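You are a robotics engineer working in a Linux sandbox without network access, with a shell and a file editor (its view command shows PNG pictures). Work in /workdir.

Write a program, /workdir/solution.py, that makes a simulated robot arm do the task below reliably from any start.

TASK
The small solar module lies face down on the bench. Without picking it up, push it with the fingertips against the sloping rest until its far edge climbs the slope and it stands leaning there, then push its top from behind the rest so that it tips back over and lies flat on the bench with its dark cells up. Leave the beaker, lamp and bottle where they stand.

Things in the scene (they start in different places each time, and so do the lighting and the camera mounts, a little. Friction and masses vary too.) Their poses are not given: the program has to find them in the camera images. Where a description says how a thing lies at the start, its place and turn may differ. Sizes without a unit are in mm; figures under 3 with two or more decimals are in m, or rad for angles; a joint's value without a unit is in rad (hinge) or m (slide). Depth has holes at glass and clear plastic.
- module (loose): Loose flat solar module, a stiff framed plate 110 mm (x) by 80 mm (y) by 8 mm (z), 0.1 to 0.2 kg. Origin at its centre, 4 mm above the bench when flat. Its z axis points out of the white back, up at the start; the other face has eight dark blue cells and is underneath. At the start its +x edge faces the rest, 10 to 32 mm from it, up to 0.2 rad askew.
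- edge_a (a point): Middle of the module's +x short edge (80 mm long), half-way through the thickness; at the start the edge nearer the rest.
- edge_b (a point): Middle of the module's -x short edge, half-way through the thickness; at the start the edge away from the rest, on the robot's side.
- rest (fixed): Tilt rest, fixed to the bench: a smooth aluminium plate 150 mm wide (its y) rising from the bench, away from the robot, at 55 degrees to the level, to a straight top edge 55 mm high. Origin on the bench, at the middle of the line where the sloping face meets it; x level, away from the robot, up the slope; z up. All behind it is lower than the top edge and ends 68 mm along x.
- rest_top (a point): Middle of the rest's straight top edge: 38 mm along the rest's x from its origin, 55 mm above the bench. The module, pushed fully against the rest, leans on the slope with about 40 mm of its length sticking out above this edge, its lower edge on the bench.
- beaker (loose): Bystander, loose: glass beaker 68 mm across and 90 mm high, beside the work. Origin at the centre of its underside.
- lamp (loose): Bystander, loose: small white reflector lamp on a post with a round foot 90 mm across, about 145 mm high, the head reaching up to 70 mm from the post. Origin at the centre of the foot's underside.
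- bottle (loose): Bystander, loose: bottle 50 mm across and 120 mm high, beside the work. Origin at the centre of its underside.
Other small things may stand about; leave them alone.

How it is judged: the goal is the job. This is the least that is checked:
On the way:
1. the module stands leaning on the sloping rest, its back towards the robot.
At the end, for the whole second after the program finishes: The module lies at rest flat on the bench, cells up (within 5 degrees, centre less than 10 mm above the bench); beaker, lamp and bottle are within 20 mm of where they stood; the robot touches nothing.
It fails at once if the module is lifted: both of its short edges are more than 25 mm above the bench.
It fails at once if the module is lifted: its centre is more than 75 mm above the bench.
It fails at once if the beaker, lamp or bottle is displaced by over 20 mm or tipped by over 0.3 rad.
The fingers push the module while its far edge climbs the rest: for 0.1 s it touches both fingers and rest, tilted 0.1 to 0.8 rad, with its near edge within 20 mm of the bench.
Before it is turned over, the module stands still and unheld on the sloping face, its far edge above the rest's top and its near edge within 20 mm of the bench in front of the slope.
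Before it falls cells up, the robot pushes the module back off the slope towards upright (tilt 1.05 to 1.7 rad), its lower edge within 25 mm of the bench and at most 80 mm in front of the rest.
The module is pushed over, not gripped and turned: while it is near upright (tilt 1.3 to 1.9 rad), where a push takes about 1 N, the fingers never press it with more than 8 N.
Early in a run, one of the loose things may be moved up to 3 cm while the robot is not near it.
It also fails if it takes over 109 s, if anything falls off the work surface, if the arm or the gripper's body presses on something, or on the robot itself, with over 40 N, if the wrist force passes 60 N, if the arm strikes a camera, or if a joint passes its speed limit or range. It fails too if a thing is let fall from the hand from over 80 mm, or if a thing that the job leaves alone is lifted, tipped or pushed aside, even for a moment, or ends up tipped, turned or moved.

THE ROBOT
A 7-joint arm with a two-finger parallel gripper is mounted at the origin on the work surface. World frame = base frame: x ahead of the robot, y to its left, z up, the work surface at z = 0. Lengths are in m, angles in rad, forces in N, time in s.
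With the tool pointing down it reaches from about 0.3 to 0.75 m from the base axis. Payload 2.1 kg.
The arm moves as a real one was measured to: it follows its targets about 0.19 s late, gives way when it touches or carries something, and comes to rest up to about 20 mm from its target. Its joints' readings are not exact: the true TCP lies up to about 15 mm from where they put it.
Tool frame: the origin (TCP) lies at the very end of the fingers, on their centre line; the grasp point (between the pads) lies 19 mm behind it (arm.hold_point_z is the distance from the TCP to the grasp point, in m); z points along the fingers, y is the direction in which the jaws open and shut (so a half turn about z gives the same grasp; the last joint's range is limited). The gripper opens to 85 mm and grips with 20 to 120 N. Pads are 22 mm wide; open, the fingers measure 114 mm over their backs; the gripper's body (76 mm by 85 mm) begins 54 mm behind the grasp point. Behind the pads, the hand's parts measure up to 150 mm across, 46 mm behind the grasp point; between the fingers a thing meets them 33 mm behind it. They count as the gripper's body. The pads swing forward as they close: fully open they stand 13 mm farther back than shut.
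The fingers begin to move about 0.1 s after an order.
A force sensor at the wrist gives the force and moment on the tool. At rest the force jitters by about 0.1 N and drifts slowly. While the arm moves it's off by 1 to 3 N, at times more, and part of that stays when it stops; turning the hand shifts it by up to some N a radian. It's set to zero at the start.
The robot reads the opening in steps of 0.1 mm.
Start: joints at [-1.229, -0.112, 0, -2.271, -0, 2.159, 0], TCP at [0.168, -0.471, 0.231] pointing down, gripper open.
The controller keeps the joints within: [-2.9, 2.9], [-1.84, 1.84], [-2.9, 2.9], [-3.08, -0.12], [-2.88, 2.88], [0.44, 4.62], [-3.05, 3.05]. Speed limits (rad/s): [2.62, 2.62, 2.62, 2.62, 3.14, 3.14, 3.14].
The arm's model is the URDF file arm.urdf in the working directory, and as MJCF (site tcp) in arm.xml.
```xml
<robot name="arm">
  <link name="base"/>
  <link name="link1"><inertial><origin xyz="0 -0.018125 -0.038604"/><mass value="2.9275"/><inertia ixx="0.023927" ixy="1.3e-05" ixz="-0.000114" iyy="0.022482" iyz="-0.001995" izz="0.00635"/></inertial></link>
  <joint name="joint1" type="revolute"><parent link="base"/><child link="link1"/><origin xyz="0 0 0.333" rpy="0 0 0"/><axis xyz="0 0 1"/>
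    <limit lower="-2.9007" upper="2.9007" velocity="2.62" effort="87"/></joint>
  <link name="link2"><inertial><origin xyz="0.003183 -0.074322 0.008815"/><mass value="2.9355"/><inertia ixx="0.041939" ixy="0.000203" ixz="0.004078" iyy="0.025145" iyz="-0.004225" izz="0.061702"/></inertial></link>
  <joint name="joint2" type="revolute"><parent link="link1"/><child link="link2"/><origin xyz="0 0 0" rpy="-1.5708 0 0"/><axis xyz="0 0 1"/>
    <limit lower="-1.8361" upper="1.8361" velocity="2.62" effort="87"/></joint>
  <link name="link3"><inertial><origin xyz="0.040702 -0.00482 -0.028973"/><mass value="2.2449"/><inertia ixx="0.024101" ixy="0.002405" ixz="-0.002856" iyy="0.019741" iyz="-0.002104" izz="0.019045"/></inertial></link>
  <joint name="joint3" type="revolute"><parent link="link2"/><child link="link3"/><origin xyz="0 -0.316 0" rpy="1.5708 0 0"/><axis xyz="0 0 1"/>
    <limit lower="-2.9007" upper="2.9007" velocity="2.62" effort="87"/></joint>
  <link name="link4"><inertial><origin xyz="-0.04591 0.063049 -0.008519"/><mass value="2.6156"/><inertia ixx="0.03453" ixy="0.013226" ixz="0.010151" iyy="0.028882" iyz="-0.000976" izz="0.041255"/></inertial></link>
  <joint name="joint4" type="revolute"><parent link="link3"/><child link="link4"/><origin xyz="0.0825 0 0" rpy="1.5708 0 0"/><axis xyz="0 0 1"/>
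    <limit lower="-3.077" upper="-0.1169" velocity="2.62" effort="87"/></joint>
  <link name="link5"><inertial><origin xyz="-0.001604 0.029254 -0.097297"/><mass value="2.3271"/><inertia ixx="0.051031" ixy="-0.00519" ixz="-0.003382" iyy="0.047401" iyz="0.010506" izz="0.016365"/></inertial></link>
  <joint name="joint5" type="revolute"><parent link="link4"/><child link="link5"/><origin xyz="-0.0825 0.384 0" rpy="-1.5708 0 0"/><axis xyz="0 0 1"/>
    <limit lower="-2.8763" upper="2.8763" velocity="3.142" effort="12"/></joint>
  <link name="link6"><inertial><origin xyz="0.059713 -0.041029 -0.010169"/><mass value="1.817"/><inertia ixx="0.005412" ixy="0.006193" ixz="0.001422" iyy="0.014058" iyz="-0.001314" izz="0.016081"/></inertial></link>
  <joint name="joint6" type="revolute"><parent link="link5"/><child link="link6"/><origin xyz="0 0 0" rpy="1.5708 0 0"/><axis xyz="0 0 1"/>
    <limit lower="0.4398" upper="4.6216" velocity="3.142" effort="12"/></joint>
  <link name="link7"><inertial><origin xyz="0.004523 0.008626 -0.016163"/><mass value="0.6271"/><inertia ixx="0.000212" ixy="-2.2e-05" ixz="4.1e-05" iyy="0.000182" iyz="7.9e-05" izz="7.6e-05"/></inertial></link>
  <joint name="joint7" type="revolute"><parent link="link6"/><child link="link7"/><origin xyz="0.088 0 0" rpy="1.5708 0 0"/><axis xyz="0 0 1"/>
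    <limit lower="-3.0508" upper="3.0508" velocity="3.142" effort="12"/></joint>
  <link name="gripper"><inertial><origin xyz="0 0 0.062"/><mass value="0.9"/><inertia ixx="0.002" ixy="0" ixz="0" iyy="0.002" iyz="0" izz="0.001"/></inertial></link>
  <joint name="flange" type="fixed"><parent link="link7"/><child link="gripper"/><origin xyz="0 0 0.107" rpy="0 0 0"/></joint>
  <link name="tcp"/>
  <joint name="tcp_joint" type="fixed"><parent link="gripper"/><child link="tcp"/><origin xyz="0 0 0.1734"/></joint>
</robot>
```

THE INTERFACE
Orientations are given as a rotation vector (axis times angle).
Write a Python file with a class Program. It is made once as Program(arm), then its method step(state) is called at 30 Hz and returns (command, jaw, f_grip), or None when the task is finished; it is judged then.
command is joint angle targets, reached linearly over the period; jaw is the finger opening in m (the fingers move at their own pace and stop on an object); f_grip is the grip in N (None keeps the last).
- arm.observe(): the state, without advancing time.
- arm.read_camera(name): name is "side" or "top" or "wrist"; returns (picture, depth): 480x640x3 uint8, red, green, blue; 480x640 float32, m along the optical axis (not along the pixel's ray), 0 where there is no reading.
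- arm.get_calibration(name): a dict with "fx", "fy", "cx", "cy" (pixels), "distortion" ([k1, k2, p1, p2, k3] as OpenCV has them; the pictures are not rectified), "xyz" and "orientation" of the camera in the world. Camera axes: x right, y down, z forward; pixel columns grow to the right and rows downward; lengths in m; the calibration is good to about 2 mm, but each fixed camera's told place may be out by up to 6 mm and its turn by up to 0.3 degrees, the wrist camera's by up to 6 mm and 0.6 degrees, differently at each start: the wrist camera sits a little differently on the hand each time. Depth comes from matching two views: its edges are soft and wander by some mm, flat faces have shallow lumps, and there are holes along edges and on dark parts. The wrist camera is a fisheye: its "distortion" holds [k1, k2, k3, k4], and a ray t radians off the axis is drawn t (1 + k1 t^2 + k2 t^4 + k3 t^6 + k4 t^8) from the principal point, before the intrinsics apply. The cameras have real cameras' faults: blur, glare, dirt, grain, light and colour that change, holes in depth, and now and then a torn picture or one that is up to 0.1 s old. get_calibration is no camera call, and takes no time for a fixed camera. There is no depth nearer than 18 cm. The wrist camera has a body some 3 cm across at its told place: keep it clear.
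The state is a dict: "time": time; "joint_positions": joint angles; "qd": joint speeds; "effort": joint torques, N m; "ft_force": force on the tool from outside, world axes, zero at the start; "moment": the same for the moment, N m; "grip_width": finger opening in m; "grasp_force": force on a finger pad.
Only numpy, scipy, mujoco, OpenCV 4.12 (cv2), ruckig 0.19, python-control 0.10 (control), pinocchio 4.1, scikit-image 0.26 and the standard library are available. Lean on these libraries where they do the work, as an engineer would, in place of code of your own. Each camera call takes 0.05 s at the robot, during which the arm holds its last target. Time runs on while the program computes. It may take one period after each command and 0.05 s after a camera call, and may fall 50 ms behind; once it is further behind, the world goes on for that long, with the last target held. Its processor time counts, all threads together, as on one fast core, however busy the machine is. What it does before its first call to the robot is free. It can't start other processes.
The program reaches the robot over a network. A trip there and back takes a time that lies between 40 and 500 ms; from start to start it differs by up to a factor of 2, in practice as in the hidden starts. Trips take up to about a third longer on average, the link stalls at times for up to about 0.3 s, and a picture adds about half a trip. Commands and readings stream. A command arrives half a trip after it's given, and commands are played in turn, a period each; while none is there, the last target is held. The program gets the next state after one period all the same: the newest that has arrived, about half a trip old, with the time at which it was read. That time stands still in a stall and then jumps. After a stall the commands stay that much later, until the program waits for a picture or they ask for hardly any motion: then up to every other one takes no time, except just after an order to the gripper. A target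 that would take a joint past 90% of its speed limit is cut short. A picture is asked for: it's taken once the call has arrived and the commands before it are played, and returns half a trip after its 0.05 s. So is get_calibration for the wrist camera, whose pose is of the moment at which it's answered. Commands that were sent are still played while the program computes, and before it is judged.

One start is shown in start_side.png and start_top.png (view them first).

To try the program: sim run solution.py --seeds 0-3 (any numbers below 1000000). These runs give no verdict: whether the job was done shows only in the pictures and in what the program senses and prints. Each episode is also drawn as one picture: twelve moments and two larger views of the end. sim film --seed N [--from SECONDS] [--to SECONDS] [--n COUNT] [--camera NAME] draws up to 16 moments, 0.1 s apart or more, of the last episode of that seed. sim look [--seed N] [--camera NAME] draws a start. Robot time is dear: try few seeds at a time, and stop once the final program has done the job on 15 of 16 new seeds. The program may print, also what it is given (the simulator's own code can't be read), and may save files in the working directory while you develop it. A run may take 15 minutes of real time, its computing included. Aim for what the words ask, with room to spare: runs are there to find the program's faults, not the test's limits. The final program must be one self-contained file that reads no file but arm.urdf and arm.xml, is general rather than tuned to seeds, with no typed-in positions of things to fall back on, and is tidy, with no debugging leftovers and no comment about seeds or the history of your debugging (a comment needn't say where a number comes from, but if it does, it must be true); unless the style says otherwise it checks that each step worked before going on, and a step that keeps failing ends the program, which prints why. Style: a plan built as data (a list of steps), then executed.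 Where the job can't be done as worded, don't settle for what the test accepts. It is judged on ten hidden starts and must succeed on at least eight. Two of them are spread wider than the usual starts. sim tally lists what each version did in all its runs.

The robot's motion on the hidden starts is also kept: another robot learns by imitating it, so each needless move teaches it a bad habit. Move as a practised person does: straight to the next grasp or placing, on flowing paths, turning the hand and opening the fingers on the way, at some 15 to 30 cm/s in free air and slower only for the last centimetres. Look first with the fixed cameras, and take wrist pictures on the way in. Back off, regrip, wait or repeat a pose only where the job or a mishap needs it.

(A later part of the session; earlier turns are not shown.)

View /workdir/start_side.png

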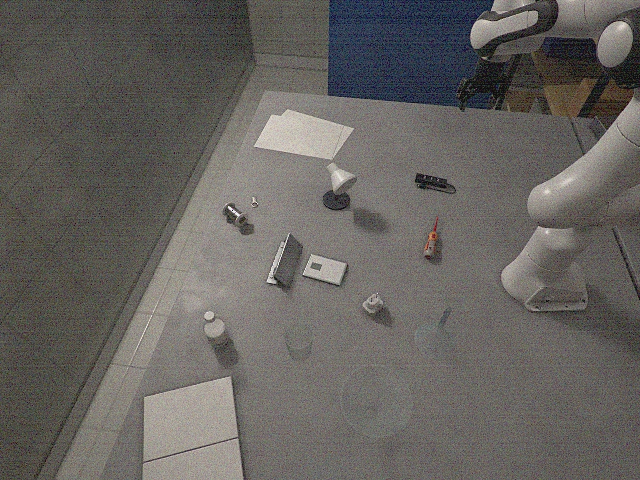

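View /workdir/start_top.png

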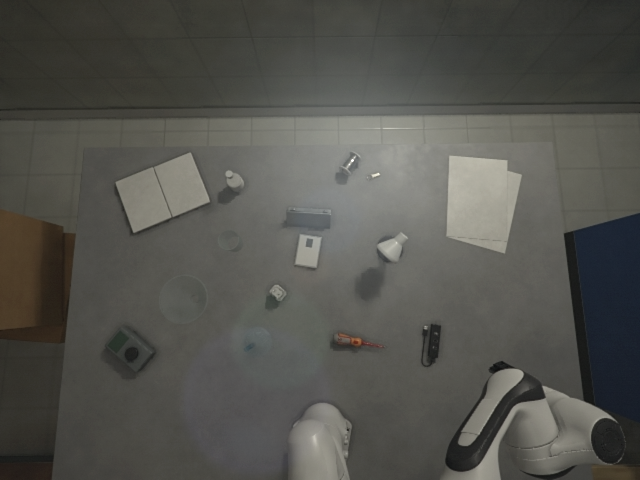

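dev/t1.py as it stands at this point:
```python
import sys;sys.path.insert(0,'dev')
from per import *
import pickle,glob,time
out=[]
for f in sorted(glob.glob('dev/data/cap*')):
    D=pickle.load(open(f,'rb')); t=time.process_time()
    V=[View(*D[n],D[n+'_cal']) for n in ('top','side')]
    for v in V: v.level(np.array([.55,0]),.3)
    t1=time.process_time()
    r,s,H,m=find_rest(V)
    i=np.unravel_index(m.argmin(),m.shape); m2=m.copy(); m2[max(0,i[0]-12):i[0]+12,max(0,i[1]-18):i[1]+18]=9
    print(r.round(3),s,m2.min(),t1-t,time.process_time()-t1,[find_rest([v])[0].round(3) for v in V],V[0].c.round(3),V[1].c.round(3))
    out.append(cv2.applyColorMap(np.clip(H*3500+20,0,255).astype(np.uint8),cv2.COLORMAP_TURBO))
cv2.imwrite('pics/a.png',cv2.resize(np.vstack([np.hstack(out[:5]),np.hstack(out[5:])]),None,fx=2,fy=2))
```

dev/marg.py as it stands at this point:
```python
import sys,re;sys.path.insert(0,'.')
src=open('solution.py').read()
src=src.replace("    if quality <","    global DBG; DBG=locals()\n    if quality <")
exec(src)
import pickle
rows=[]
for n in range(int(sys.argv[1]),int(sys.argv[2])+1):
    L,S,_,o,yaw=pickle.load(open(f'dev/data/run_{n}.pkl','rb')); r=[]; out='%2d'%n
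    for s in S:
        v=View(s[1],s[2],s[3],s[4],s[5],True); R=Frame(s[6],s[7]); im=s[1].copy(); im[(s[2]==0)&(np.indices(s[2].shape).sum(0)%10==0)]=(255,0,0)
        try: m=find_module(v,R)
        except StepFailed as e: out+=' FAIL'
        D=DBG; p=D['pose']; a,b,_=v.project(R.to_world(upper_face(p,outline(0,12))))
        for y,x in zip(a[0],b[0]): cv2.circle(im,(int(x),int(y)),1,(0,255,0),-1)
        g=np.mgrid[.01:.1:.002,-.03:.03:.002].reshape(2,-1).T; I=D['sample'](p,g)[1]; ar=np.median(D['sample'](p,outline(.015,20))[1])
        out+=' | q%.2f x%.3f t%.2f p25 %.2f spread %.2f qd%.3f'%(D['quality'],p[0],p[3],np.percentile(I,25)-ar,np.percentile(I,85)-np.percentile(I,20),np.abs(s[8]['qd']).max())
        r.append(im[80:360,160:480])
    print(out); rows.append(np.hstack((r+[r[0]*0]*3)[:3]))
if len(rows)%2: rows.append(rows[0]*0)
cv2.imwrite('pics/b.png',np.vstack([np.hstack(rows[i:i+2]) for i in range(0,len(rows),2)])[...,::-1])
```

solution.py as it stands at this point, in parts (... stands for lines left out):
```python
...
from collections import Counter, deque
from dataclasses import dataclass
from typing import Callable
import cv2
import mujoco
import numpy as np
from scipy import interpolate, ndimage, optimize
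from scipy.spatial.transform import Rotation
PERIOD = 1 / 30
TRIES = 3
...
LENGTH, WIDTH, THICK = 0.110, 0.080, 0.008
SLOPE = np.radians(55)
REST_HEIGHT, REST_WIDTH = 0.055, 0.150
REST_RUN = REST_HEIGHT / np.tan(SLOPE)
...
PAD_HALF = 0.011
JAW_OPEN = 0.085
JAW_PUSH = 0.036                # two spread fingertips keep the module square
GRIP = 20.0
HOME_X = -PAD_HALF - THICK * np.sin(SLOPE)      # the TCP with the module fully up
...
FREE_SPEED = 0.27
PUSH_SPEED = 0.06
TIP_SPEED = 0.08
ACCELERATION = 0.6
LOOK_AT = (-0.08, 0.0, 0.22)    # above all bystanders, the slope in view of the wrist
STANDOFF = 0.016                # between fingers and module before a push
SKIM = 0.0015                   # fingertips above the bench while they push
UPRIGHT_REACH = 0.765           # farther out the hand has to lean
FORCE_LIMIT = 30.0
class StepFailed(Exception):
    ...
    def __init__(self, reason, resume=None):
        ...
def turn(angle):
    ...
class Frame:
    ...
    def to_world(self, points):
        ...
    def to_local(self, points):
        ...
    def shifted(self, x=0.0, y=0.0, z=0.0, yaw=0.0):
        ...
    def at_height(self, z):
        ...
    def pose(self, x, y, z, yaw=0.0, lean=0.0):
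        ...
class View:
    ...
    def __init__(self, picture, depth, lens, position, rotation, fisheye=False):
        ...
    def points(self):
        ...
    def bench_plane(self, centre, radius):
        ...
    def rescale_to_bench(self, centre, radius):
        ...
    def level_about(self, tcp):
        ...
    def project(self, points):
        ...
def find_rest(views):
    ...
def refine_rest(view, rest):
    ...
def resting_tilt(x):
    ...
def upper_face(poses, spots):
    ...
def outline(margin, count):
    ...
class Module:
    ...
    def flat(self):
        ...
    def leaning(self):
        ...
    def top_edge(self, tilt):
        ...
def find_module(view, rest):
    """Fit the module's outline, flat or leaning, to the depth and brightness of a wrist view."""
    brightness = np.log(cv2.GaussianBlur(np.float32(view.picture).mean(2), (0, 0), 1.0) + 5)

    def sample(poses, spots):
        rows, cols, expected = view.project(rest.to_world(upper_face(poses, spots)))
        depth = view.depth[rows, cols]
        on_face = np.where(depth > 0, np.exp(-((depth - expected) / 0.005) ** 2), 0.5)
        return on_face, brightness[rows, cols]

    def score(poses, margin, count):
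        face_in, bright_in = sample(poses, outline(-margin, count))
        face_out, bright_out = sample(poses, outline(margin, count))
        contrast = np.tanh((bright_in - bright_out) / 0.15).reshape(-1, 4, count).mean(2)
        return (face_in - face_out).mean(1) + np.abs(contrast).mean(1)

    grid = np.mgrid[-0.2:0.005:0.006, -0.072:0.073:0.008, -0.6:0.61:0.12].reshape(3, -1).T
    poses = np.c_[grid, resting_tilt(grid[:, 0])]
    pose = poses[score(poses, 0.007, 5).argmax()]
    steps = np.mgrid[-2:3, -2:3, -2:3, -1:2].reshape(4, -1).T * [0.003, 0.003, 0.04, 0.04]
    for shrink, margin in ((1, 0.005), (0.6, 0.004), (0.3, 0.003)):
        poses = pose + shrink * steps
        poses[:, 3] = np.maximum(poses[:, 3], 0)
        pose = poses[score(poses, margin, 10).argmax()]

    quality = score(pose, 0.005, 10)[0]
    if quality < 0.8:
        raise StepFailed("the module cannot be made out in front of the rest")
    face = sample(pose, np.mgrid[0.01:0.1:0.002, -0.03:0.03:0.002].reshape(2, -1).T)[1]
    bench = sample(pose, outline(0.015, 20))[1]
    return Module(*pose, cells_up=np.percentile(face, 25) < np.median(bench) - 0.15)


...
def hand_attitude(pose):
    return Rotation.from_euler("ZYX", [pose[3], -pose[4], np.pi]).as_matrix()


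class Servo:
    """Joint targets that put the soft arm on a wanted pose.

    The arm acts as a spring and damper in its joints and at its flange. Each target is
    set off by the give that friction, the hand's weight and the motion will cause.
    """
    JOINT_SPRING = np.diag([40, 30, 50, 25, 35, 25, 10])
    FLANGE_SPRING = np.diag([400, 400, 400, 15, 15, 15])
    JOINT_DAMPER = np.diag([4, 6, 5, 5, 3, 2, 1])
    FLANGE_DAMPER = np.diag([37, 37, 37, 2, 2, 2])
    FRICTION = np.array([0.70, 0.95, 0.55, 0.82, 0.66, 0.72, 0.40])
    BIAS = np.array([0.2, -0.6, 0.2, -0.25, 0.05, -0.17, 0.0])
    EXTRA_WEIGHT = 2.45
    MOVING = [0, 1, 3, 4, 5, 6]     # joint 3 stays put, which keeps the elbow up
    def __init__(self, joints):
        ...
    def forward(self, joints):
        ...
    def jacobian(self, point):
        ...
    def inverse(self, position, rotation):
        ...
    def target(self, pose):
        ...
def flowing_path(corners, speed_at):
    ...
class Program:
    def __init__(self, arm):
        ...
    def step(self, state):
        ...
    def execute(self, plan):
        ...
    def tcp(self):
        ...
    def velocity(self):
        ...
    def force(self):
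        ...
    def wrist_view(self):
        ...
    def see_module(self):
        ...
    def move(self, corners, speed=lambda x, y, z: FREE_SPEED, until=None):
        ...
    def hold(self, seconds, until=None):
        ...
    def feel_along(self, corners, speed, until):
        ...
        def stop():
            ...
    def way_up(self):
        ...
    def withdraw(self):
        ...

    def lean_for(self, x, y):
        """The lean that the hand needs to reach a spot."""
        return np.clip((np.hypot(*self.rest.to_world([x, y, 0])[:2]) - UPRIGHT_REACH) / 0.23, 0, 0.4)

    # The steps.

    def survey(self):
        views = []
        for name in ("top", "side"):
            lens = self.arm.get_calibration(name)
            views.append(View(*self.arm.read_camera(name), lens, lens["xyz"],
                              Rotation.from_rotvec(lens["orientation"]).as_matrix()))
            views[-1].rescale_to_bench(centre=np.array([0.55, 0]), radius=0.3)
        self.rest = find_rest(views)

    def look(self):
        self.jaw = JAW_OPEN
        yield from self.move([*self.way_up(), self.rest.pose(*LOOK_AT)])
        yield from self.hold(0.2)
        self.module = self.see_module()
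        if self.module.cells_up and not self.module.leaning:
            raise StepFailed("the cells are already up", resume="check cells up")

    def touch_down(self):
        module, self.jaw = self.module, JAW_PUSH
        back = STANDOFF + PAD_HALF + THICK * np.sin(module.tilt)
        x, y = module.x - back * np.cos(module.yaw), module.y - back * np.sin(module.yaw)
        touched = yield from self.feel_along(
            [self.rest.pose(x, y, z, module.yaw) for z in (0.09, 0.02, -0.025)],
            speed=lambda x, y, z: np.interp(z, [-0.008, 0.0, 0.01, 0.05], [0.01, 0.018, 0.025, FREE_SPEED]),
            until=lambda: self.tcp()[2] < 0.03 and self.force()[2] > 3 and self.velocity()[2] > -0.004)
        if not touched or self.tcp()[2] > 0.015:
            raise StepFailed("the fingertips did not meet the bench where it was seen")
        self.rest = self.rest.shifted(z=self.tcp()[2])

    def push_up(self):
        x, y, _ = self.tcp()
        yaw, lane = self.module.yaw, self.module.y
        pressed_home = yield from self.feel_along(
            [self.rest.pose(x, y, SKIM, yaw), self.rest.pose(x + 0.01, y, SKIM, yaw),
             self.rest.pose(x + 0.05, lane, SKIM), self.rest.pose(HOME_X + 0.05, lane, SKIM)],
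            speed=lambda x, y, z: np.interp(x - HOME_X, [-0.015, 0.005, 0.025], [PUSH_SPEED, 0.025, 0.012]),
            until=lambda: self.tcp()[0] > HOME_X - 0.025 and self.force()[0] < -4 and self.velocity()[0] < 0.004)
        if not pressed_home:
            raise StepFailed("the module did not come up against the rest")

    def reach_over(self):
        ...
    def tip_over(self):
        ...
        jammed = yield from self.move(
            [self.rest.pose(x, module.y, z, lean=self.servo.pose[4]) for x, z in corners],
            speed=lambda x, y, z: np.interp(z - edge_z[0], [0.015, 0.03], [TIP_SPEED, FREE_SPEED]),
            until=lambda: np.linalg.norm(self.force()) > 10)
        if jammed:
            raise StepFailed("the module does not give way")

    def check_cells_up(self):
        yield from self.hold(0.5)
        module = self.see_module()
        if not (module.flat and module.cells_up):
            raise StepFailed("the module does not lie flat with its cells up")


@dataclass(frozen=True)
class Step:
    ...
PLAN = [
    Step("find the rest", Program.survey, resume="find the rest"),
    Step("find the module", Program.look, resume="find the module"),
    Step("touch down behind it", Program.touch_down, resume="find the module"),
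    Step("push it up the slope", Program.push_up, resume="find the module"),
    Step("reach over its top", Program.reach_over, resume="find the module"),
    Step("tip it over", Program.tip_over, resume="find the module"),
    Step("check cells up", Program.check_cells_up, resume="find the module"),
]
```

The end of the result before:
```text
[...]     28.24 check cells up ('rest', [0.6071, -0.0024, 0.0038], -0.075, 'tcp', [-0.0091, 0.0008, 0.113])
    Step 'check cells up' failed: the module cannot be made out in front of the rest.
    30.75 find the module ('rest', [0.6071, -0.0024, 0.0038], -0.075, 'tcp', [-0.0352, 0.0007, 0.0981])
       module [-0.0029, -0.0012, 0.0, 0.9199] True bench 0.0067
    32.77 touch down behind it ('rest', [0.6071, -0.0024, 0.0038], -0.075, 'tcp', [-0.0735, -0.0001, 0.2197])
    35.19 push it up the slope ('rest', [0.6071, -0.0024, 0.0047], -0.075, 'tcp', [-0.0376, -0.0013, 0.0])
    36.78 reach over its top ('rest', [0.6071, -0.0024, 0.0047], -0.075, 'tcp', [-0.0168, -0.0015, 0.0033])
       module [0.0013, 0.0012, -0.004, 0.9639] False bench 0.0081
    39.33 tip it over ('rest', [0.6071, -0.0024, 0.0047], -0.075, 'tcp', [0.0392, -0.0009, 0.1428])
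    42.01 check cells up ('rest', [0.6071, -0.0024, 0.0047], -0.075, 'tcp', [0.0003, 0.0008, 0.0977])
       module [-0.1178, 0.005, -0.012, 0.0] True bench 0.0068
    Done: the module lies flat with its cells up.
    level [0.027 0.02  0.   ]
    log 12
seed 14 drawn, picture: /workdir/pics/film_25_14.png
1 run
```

```bash
cd /workdir; python - <<'E'
s=open('solution.py').read()
def rep(a,b):
    global s
    assert s.count(a)==1,a
    s=s.replace(a,b)
rep('''    quality = score(pose, 0.005, 10)[0]
    if quality < 0.8:''','''    if score(pose, 0.005, 10)[0] < 0.8:''')
rep('''    def survey(self):
''','''    def survey(self):
        """Find the rest with the fixed cameras."""
''')
rep('''    def look(self):
''','''    def look(self):
        """Go to above the module, and see it and the rest from the hand."""
''')
rep('''    def touch_down(self):
''','''    def touch_down(self):
        """Set the fingertips down behind the near edge, which gives the bench's true height."""
''')
rep('''    def push_up(self):
''','''    def push_up(self):
        """Skim forward, squaring the module to the rest, until it stops against the slope."""
''')
rep('''    def check_cells_up(self):
''','''    def check_cells_up(self):
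        """Let the module land, and see it from where the push ended."""
''')
rep("    BIAS = np.array([0.2, -0.6, 0.2, -0.25, 0.05, -0.17, 0.0])\n    EXTRA_WEIGHT = 2.45\n","    BIAS = np.array([0.2, -0.6, 0.2, -0.25, 0.05, -0.17, 0.0])      # steady torques, N m\n    EXTRA_WEIGHT = 2.45             # N of the hand that the arm does not hold up by itself\n")
open('solution.py','w').write(s)
E
python -c "
from solution import *
p=np.array([.5,0,.2,0,0]);P=flowing_path([p,p],lambda x:.2);print(P.shape,np.isfinite(P).all())"; sed -n '/^class Program/,$p' solution.py; sim run solution.py --seeds 100-107
```

```text
(6, 5) True
class Program:
    def __init__(self, arm):
        self.arm = arm
        self.state = arm.observe()
        self.servo = Servo(self.state["joint_positions"])
        self.jaw = JAW_OPEN
        self.forces = deque([np.zeros(3)], maxlen=4)
        self.force_zero = np.zeros(3)
        self.rest = None
        self.rest_refined = False
        self.module = None

        self.wrist_lens = arm.get_calibration("wrist")
        tcp, attitude = self.servo.forward(arm.observe()["joint_positions"])
        self.wrist_position = attitude.T @ (self.wrist_lens["xyz"] - tcp)
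        self.wrist_rotation = attitude.T @ Rotation.from_rotvec(self.wrist_lens["orientation"]).as_matrix()
        self.poses = self.execute(PLAN)

    def step(self, state):
        if state["time"] > self.state["time"]:
            self.forces.append(np.asarray(state["ft_force"]))
        self.state = state
        pose = next(self.poses, None)
        return None if pose is None else (self.servo.target(pose), self.jaw, GRIP)

    def execute(self, plan):
        """Run the steps in turn, going back after a failure, until done or out of tries."""
        names = [step.name for step in plan]
        failures = Counter()
        index = 0
        while index < len(plan):
            step = plan[index]
            try:
                yield from step.action(self) or ()
                index += 1
            except StepFailed as failure:
                failures[step.name] += 1
                print(f"Step '{step.name}' failed: {failure}.")
                if failures[step.name] == TRIES:
                    print(f"Giving up: '{step.name}' failed {TRIES} times.")
                    yield from self.withdraw()
                    return
                index = names.index(failure.resume or step.resume)
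        print("Done: the module lies flat with its cells up.")

    # Sensing.

    def tcp(self):
        """The TCP as read, in the rest's frame."""
        return self.rest.to_local(self.servo.forward(self.state["joint_positions"])[0])

    def velocity(self):
        position, _ = self.servo.forward(self.state["joint_positions"])
        return self.servo.jacobian(position)[:3] @ self.state["qd"] @ turn(self.rest.yaw)

    def force(self):
        return (np.mean(self.forces, axis=0) - self.force_zero) @ turn(self.rest.yaw)

    def wrist_view(self):
        """A levelled wrist view, the turn that levelled it and the bench's height in it."""
        picture, depth = self.arm.read_camera("wrist")
        state = self.arm.observe()
        self.force_zero = np.asarray(state["ft_force"])
        tcp, attitude = self.servo.forward(state["joint_positions"])
        view = View(picture, depth, self.wrist_lens, tcp + attitude @ self.wrist_position,
                    attitude @ self.wrist_rotation, fisheye=True)
        return (view, *view.level_about(tcp))

    def see_module(self):
        """Find the module from where the hand is; a spoilt picture is taken again."""
        for tries_left in reversed(range(TRIES)):
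            try:
                view, levelling, bench = self.wrist_view()
                rest = self.rest.at_height(bench)
                if not self.rest_refined:
                    rest = refine_rest(view, rest)
                module = find_module(view, rest)
            except StepFailed:
                if not tries_left:
                    raise
            else:
                if not self.rest_refined:
                    self.rest, self.servo.levelling, self.rest_refined = rest, levelling, True
                return module

    # Moving.

    def move(self, corners, speed=lambda x, y, z: FREE_SPEED, until=None):
        """Flow through the corners; returns whether `until` cut the move short."""
        for pose in flowing_path([self.servo.pose, *corners], lambda points: speed(*self.rest.to_local(points).T)):
            yield pose
            if until and until():
                return True
        return False

    def hold(self, seconds, until=None):
        for _ in range(round(seconds / PERIOD)):
            yield self.servo.pose
            if until and until():
                return True
        return False

    def feel_along(self, corners, speed, until):
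        """A move that should end on a contact, which is felt a network trip late."""
        def stop():
            if np.linalg.norm(self.force()) > FORCE_LIMIT:
                raise StepFailed("the fingers ran into something")
            return until()
        return (yield from self.move(corners, speed, stop)) or (yield from self.hold(0.8, stop))

    def way_up(self):
        """Corners that lead straight up from the work, clear of the module's edge."""
        x, y, z = self.tcp()
        if z > 0.15:
            return []
        if z > 0.03:
            return [self.rest.pose(x, y, 0.18, lean=self.servo.pose[4])]
        return [self.rest.pose(x - 0.015, y, z + SKIM), self.rest.pose(x - 0.015, y, 0.18)]

    def withdraw(self):
        if self.rest is not None and self.way_up():
            yield from self.move(self.way_up())

    def lean_for(self, x, y):
        """The lean that the hand needs to reach a spot."""
        return np.clip((np.hypot(*self.rest.to_world([x, y, 0])[:2]) - UPRIGHT_REACH) / 0.23, 0, 0.4)

    # The steps.

    def survey(self):
        """Find the rest with the fixed cameras."""
        views = []
        for name in ("top", "side"):
            lens = self.arm.get_calibration(name)
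            views.append(View(*self.arm.read_camera(name), lens, lens["xyz"],
                              Rotation.from_rotvec(lens["orientation"]).as_matrix()))
            views[-1].rescale_to_bench(centre=np.array([0.55, 0]), radius=0.3)
        self.rest = find_rest(views)

    def look(self):
        """Go to above the module, and see it and the rest from the hand."""
        self.jaw = JAW_OPEN
        yield from self.move([*self.way_up(), self.rest.pose(*LOOK_AT)])
        yield from self.hold(0.2)
        self.module = self.see_module()
        if self.module.cells_up and not self.module.leaning:
            raise StepFailed("the cells are already up", resume="check cells up")

    def touch_down(self):
        """Set the fingertips down behind the near edge, which gives the bench's true height."""
        module, self.jaw = self.module, JAW_PUSH
        back = STANDOFF + PAD_HALF + THICK * np.sin(module.tilt)
        x, y = module.x - back * np.cos(module.yaw), module.y - back * np.sin(module.yaw)
        touched = yield from self.feel_along(
            [self.rest.pose(x, y, z, module.yaw) for z in (0.09, 0.02, -0.025)],
            speed=lambda x, y, z: np.interp(z, [-0.008, 0.0, 0.01, 0.05], [0.01, 0.018, 0.025, FREE_SPEED]),
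            until=lambda: self.tcp()[2] < 0.03 and self.force()[2] > 3 and self.velocity()[2] > -0.004)
        if not touched or self.tcp()[2] > 0.015:
            raise StepFailed("the fingertips did not meet the bench where it was seen")
        self.rest = self.rest.shifted(z=self.tcp()[2])

    def push_up(self):
        """Skim forward, squaring the module to the rest, until it stops against the slope."""
        x, y, _ = self.tcp()
        yaw, lane = self.module.yaw, self.module.y
        pressed_home = yield from self.feel_along(
            [self.rest.pose(x, y, SKIM, yaw), self.rest.pose(x + 0.01, y, SKIM, yaw),
             self.rest.pose(x + 0.05, lane, SKIM), self.rest.pose(HOME_X + 0.05, lane, SKIM)],
            speed=lambda x, y, z: np.interp(x - HOME_X, [-0.015, 0.005, 0.025], [PUSH_SPEED, 0.025, 0.012]),
            until=lambda: self.tcp()[0] > HOME_X - 0.025 and self.force()[0] < -4 and self.velocity()[0] < 0.004)
        if not pressed_home:
            raise StepFailed("the module did not come up against the rest")

    def reach_over(self):
        """Let go, and arch over the module to where the wrist camera sees it lean."""
        x, y, z = self.tcp()
        over, above = LENGTH * np.cos(SLOPE) + PAD_HALF, LENGTH * np.sin(SLOPE) + 0.05
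        lean = self.lean_for(over + STANDOFF, y)
        yield from self.move([self.rest.pose(x - 0.012, y, z + SKIM), self.rest.pose(x - 0.012, y, 0.03),
                              self.rest.pose(x + 0.025, y, above, lean=lean / 2),
                              self.rest.pose(over, y, above, lean=lean)])
        yield from self.hold(0.1)
        self.module = self.see_module()
        if not self.module.leaning:
            raise StepFailed("the module does not lean on the rest")

    def tip_over(self):
        """Dip behind the module's top edge and take it round its arc, past upright."""
        module = self.module
        tilts = np.linspace(min(module.tilt, SLOPE), np.pi / 2, 4)
        edge_x, edge_z = module.top_edge(tilts)
        behind = edge_x[0] + PAD_HALF + STANDOFF + 0.004
        # The fingers rise a little faster than the edge, so that they never press it down.
        overlap = np.linspace(0.017, 0.011, len(tilts))
        corners = [(behind, edge_z[0] + 0.025), (behind, edge_z[0] - 0.020),
                   *zip(edge_x + PAD_HALF, edge_z - overlap), (module.x - 0.035, LENGTH - 0.010)]
        jammed = yield from self.move(
            [self.rest.pose(x, module.y, z, lean=self.servo.pose[4]) for x, z in corners],
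            speed=lambda x, y, z: np.interp(z - edge_z[0], [0.015, 0.03], [TIP_SPEED, FREE_SPEED]),
            until=lambda: np.linalg.norm(self.force()) > 10)
        if jammed:
            raise StepFailed("the module does not give way")

    def check_cells_up(self):
        """Let the module land, and see it from where the push ended."""
        yield from self.hold(0.5)
        module = self.see_module()
        if not (module.flat and module.cells_up):
            raise StepFailed("the module does not lie flat with its cells up")


@dataclass(frozen=True)
class Step:
    name: str
    action: Callable
    resume: str     # the step to go back to after a failure


PLAN = [
    Step("find the rest", Program.survey, resume="find the rest"),
    Step("find the module", Program.look, resume="find the module"),
    Step("touch down behind it", Program.touch_down, resume="find the module"),
    Step("push it up the slope", Program.push_up, resume="find the module"),
    Step("reach over its top", Program.reach_over, resume="find the module"),
    Step("tip it over", Program.tip_over, resume="find the module"),
    Step("check cells up", Program.check_cells_up, resume="find the module"),
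]
seed 100: ran (21.17 s, 0.07 s of it while the program computed)
  peaks (forces smoothed over 0.04 s; joint_speed as a share of its limit): {'wrist_N': 12.11, 'joint_speed': 0.33}
  printed:
    Done: the module lies flat with its cells up.
seed 101: ran (20.41 s, 0.12 s of it while the program computed)
  peaks (forces smoothed over 0.04 s; joint_speed as a share of its limit): {'wrist_N': 9.45, 'joint_speed': 0.33}
  printed:
    Done: the module lies flat with its cells up.
seed 102: ran (21.49 s, 0.06 s of it while the program computed)
  peaks (forces smoothed over 0.04 s; joint_speed as a share of its limit): {'wrist_N': 14.82, 'joint_speed': 0.3}
  printed:
    Done: the module lies flat with its cells up.
seed 103: ran (19.77 s, 0.1 s of it while the program computed)
  peaks (forces smoothed over 0.04 s; joint_speed as a share of its limit): {'wrist_N': 11.1, 'joint_speed': 0.31}
  printed:
    Done: the module lies flat with its cells up.
seed 104: ran (20.12 s, 0.14 s of it while the program computed)
  peaks (forces smoothed over 0.04 s; joint_speed as a share of its limit): {'wrist_N': 9.91, 'joint_speed': 0.33}
  printed:
    Done: the module lies flat with its cells up.
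seed 105: ran (21.01 s, 0.11 s of it while the program computed)
  peaks (forces smoothed over 0.04 s; joint_speed as a share of its limit): {'wrist_N': 15.97, 'joint_speed': 0.34}
  printed:
    Done: the module lies flat with its cells up.
seed 106: ran (19.32 s, 0.11 s of it while the program computed)
  peaks (forces smoothed over 0.04 s; joint_speed as a share of its limit): {'wrist_N': 9.63, 'joint_speed': 0.3}
  printed:
    Done: the module lies flat with its cells up.
seed 107: ran (20.67 s, 0.12 s of it while the program computed)
  peaks (forces smoothed over 0.04 s; joint_speed as a share of its limit): {'wrist_N': 13.56, 'joint_speed': 0.26}
  printed:
    Done: the module lies flat with its cells up.
seed 100 drawn, picture: /workdir/pics/film_33_100.png
seed 101 drawn, picture: /workdir/pics/film_33_101.png
seed 102 drawn, picture: /workdir/pics/film_33_102.png
seed 103 drawn, picture: /workdir/pics/film_33_103.png
seed 104 drawn, picture: /workdir/pics/film_33_104.png
seed 105 drawn, picture: /workdir/pics/film_33_105.png
seed 106 drawn, picture: /workdir/pics/film_33_106.png
seed 107 drawn, picture: /workdir/pics/film_33_107.png
8 run
```

```bash
cd /workdir; cat > dev/mont.py <<'E'
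import cv2,sys,glob,numpy as np
R=[]
for s in range(int(sys.argv[1]),int(sys.argv[2])+1):
    im=cv2.imread(glob.glob(f'pics/film_*_{s}.png')[0]); c=lambda i:im[225*(i//4)+45:225*(i//4)+195,300*(i%4)+70:300*(i%4)+240]
    a=cv2.resize(np.hstack([c(0),c(8),c(11)]),(765,225),interpolation=cv2.INTER_CUBIC); w=cv2.resize(im[775:1000,200:400],(200,225))
    r=np.hstack([a,w]); cv2.putText(r,str(s),(5,20),0,.7,(0,255,255),2); R.append(r)
cv2.imwrite('pics/a.png',np.vstack([np.hstack(R[i:i+2]) for i in range(0,len(R),2)]))
E
python dev/mont.py 100 107
cat > dev/clear.py <<'E'
import sys;sys.path.insert(0,'.')
from solution import *
import pickle
for n in range(12):
    L,S,Fx,o,yaw=pickle.load(open(f'dev/data/run_{n}.pkl','rb')); F=Frame(o,yaw)
    s=S[0]; v=View(*s[1:6],True); P=F.to_local(v.points); P=P[(P[:,2]>.02)&(P[:,2]<.17)&~((np.abs(P[:,1])<.095)&(P[:,0]>-.01)&(P[:,0]<.085))]
    pic,d,K,p,R=Fx[0]; t=View(pic,d,dict(fx=K[0,0],fy=K[1,1],cx=K[0,2],cy=K[1,2],distortion=np.zeros(5)),p,R); t.rescale_to_bench(np.array([.55,0]),.3)
    W=t.points; W=W[(W[:,0]>.25)&(W[:,1]>-.38)]; T=F.to_local(W); T=T[(T[:,2]>.025)&(T[:,2]<.17)&~((np.abs(T[:,1])<.1)&(T[:,0]>-.02)&(T[:,0]<.095))]
    P=np.vstack([P,T]); best=(9,)
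    for l in L[::3]:
        q=F.to_local(l[2][:3]); D=P-q
        for lo,hi in (([-.02,-.035,0],[.02,.035,.04]),([-.04,-.075,.04],[.04,.075,.25]),([-.1,-.01,.125],[-.06,.045,.25])):
            e=np.linalg.norm(np.maximum(0,np.maximum(lo-D,D-hi)),axis=1); i=e.argmin()
            if e[i]<best[0]: best=(round(e[i],3),l[3],P[i].round(3))
    print(n,best)
E
python dev/clear.py
```

View /workdir/pics/a.png

```text
0 (np.float64(0.081), 'touch down behind it', array([-0.274, -0.116,  0.024]))
1 (np.float64(0.075), 'tip it over', array([ 0.179, -0.003,  0.038]))
2 (np.float64(0.086), 'find the module', array([-0.129, -0.243,  0.136]))
3 (np.float64(0.076), 'find the module', array([-0.131, -0.274,  0.143]))
4 (np.float64(0.015), 'push it up the slope', array([-0.176,  0.098,  0.024]))
5 (np.float64(0.121), 'touch down behind it', array([-0.332, -0.089,  0.021]))
6 (np.float64(0.035), 'push it up the slope', array([-0.173,  0.11 ,  0.022]))
7 (np.float64(0.097), 'reach behind its top', array([ 0.124, -0.14 ,  0.045]))
8 (np.float64(0.023), 'touch down behind it', array([-0.228,  0.042,  0.025]))
9 (np.float64(0.048), 'touch down behind it', array([-0.188,  0.1  ,  0.02 ]))
10 (np.float64(0.063), 'tip it over', array([ 0.158, -0.059,  0.036]))
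11 (np.float64(0.009), 'push it up the slope', array([-0.199,  0.109,  0.02 ]))
```

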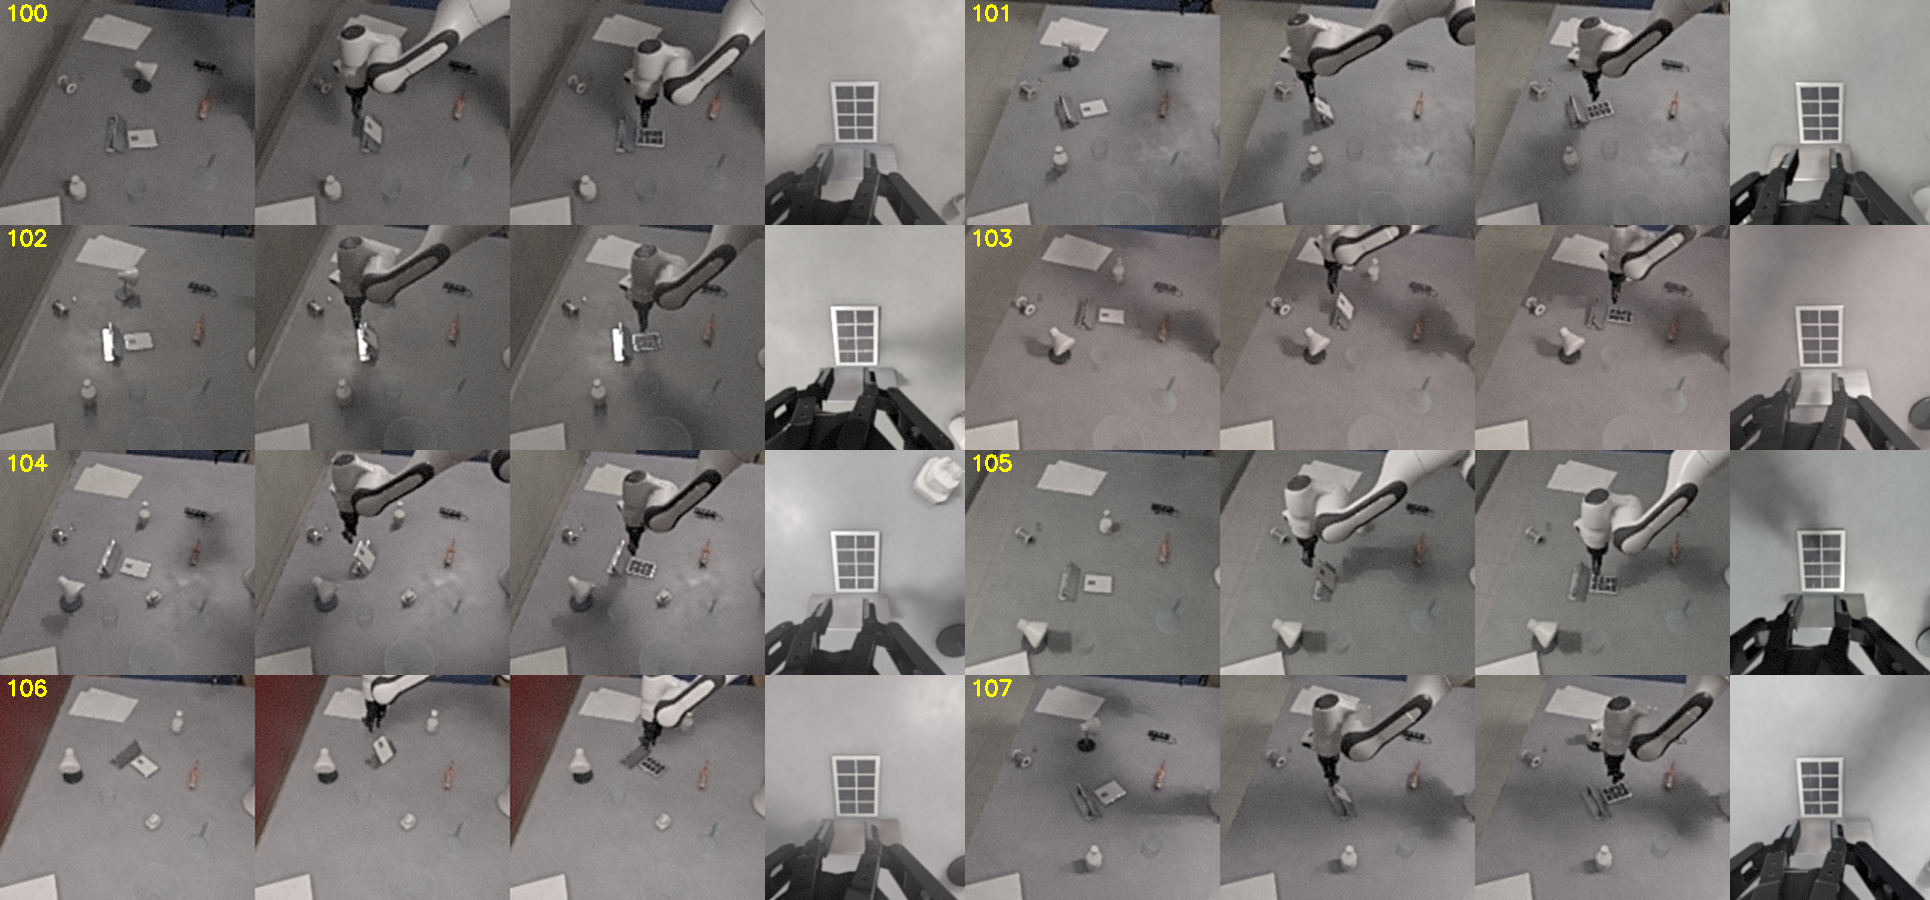

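```bash
cd /workdir; sim run solution.py --seeds 108-115 | grep -v drawn; python dev/mont.py 108 115; sim tally solution.py
```

View /workdir/pics/a.png

```text
seed 108: ran (20.65 s, 0.07 s of it while the program computed)
  peaks (forces smoothed over 0.04 s; joint_speed as a share of its limit): {'wrist_N': 12.36, 'joint_speed': 0.33}
  printed:
    Done: the module lies flat with its cells up.
seed 109: ran (21.91 s, 0.12 s of it while the program computed)
  peaks (forces smoothed over 0.04 s; joint_speed as a share of its limit): {'wrist_N': 12.22, 'joint_speed': 0.31}
  printed:
    Done: the module lies flat with its cells up.
seed 110: ran (22.54 s, 0.12 s of it while the program computed)
  peaks (forces smoothed over 0.04 s; joint_speed as a share of its limit): {'wrist_N': 9.83, 'joint_speed': 0.38}
  printed:
    Done: the module lies flat with its cells up.
seed 111: ran (22.02 s, 0.06 s of it while the program computed)
  peaks (forces smoothed over 0.04 s; joint_speed as a share of its limit): {'wrist_N': 10.37, 'joint_speed': 0.27}
  printed:
    Done: the module lies flat with its cells up.
seed 112: ran (20.28 s, 0.07 s of it while the program computed)
  peaks (forces smoothed over 0.04 s; joint_speed as a share of its limit): {'wrist_N': 8.88, 'joint_speed': 0.3}
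  printed:
    Done: the module lies flat with its cells up.
seed 113: ran (20.78 s, 0.1 s of it while the program computed)
  peaks (forces smoothed over 0.04 s; joint_speed as a share of its limit): {'wrist_N': 9.85, 'joint_speed': 0.38}
  printed:
    Done: the module lies flat with its cells up.
seed 114: ran (19.6 s, 0.14 s of it while the program computed)
  peaks (forces smoothed over 0.04 s; joint_speed as a share of its limit): {'wrist_N': 13.72, 'joint_speed': 0.3}
  printed:
    Done: the module lies flat with its cells up.
seed 115: ran (20.52 s, 0.05 s of it while the program computed)
  peaks (forces smoothed over 0.04 s; joint_speed as a share of its limit): {'wrist_N': 14.79, 'joint_speed': 0.3}
  printed:
    Done: the module lies flat with its cells up.
8 run
version 1, dev/cap.py: 10 runs, on seeds 0-9; peak wrist force 0 N, highest fall 0 mm, largest shift of a thing to be left alone 0 mm
version 2, dev/exp1.py: 2 runs, on seeds 0-1; peak wrist force 15 N, highest fall 0 mm, largest shift of a thing to be left alone 0 mm
version 3, dev/logged.py: 2 runs, on seeds 2-3; peak wrist force 10 N, highest fall 24 mm, largest shift of a thing to be left alone 0 mm
version 4, dev/logged.py: 6 runs, on seeds 4-9; peak wrist force 14 N, highest fall 22 mm, largest shift of a thing to be left alone 0 mm
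version 5, dev/logged.py: 4 runs, on seeds 10-13; peak wrist force 15 N, highest fall 27 mm, largest shift of a thing to be left alone 0 mm
version 6, dev/fault.py: 1 runs, on seeds 14; peak wrist force 10 N, highest fall 26 mm, largest shift of a thing to be left alone 0 mm
version 7, solution.py as it stands: 16 runs, on seeds 100-115; peak wrist force 16 N, highest fall 26 mm, largest shift of a thing to be left alone 0 mm
```

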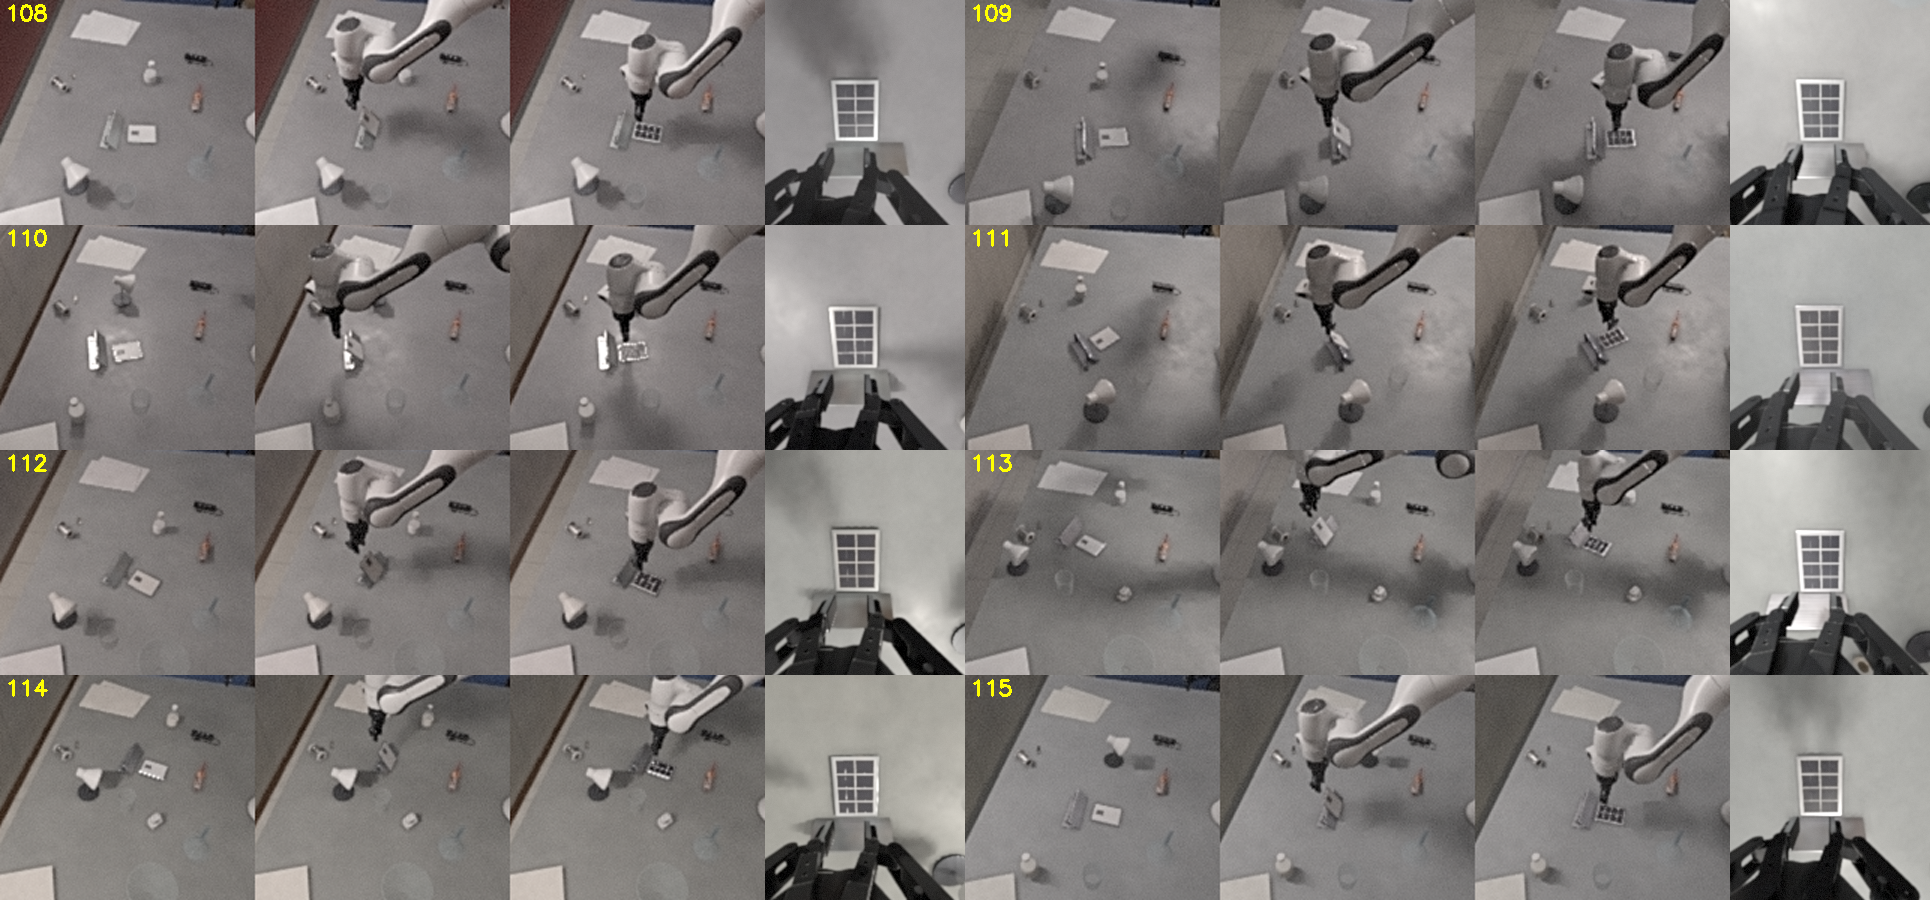

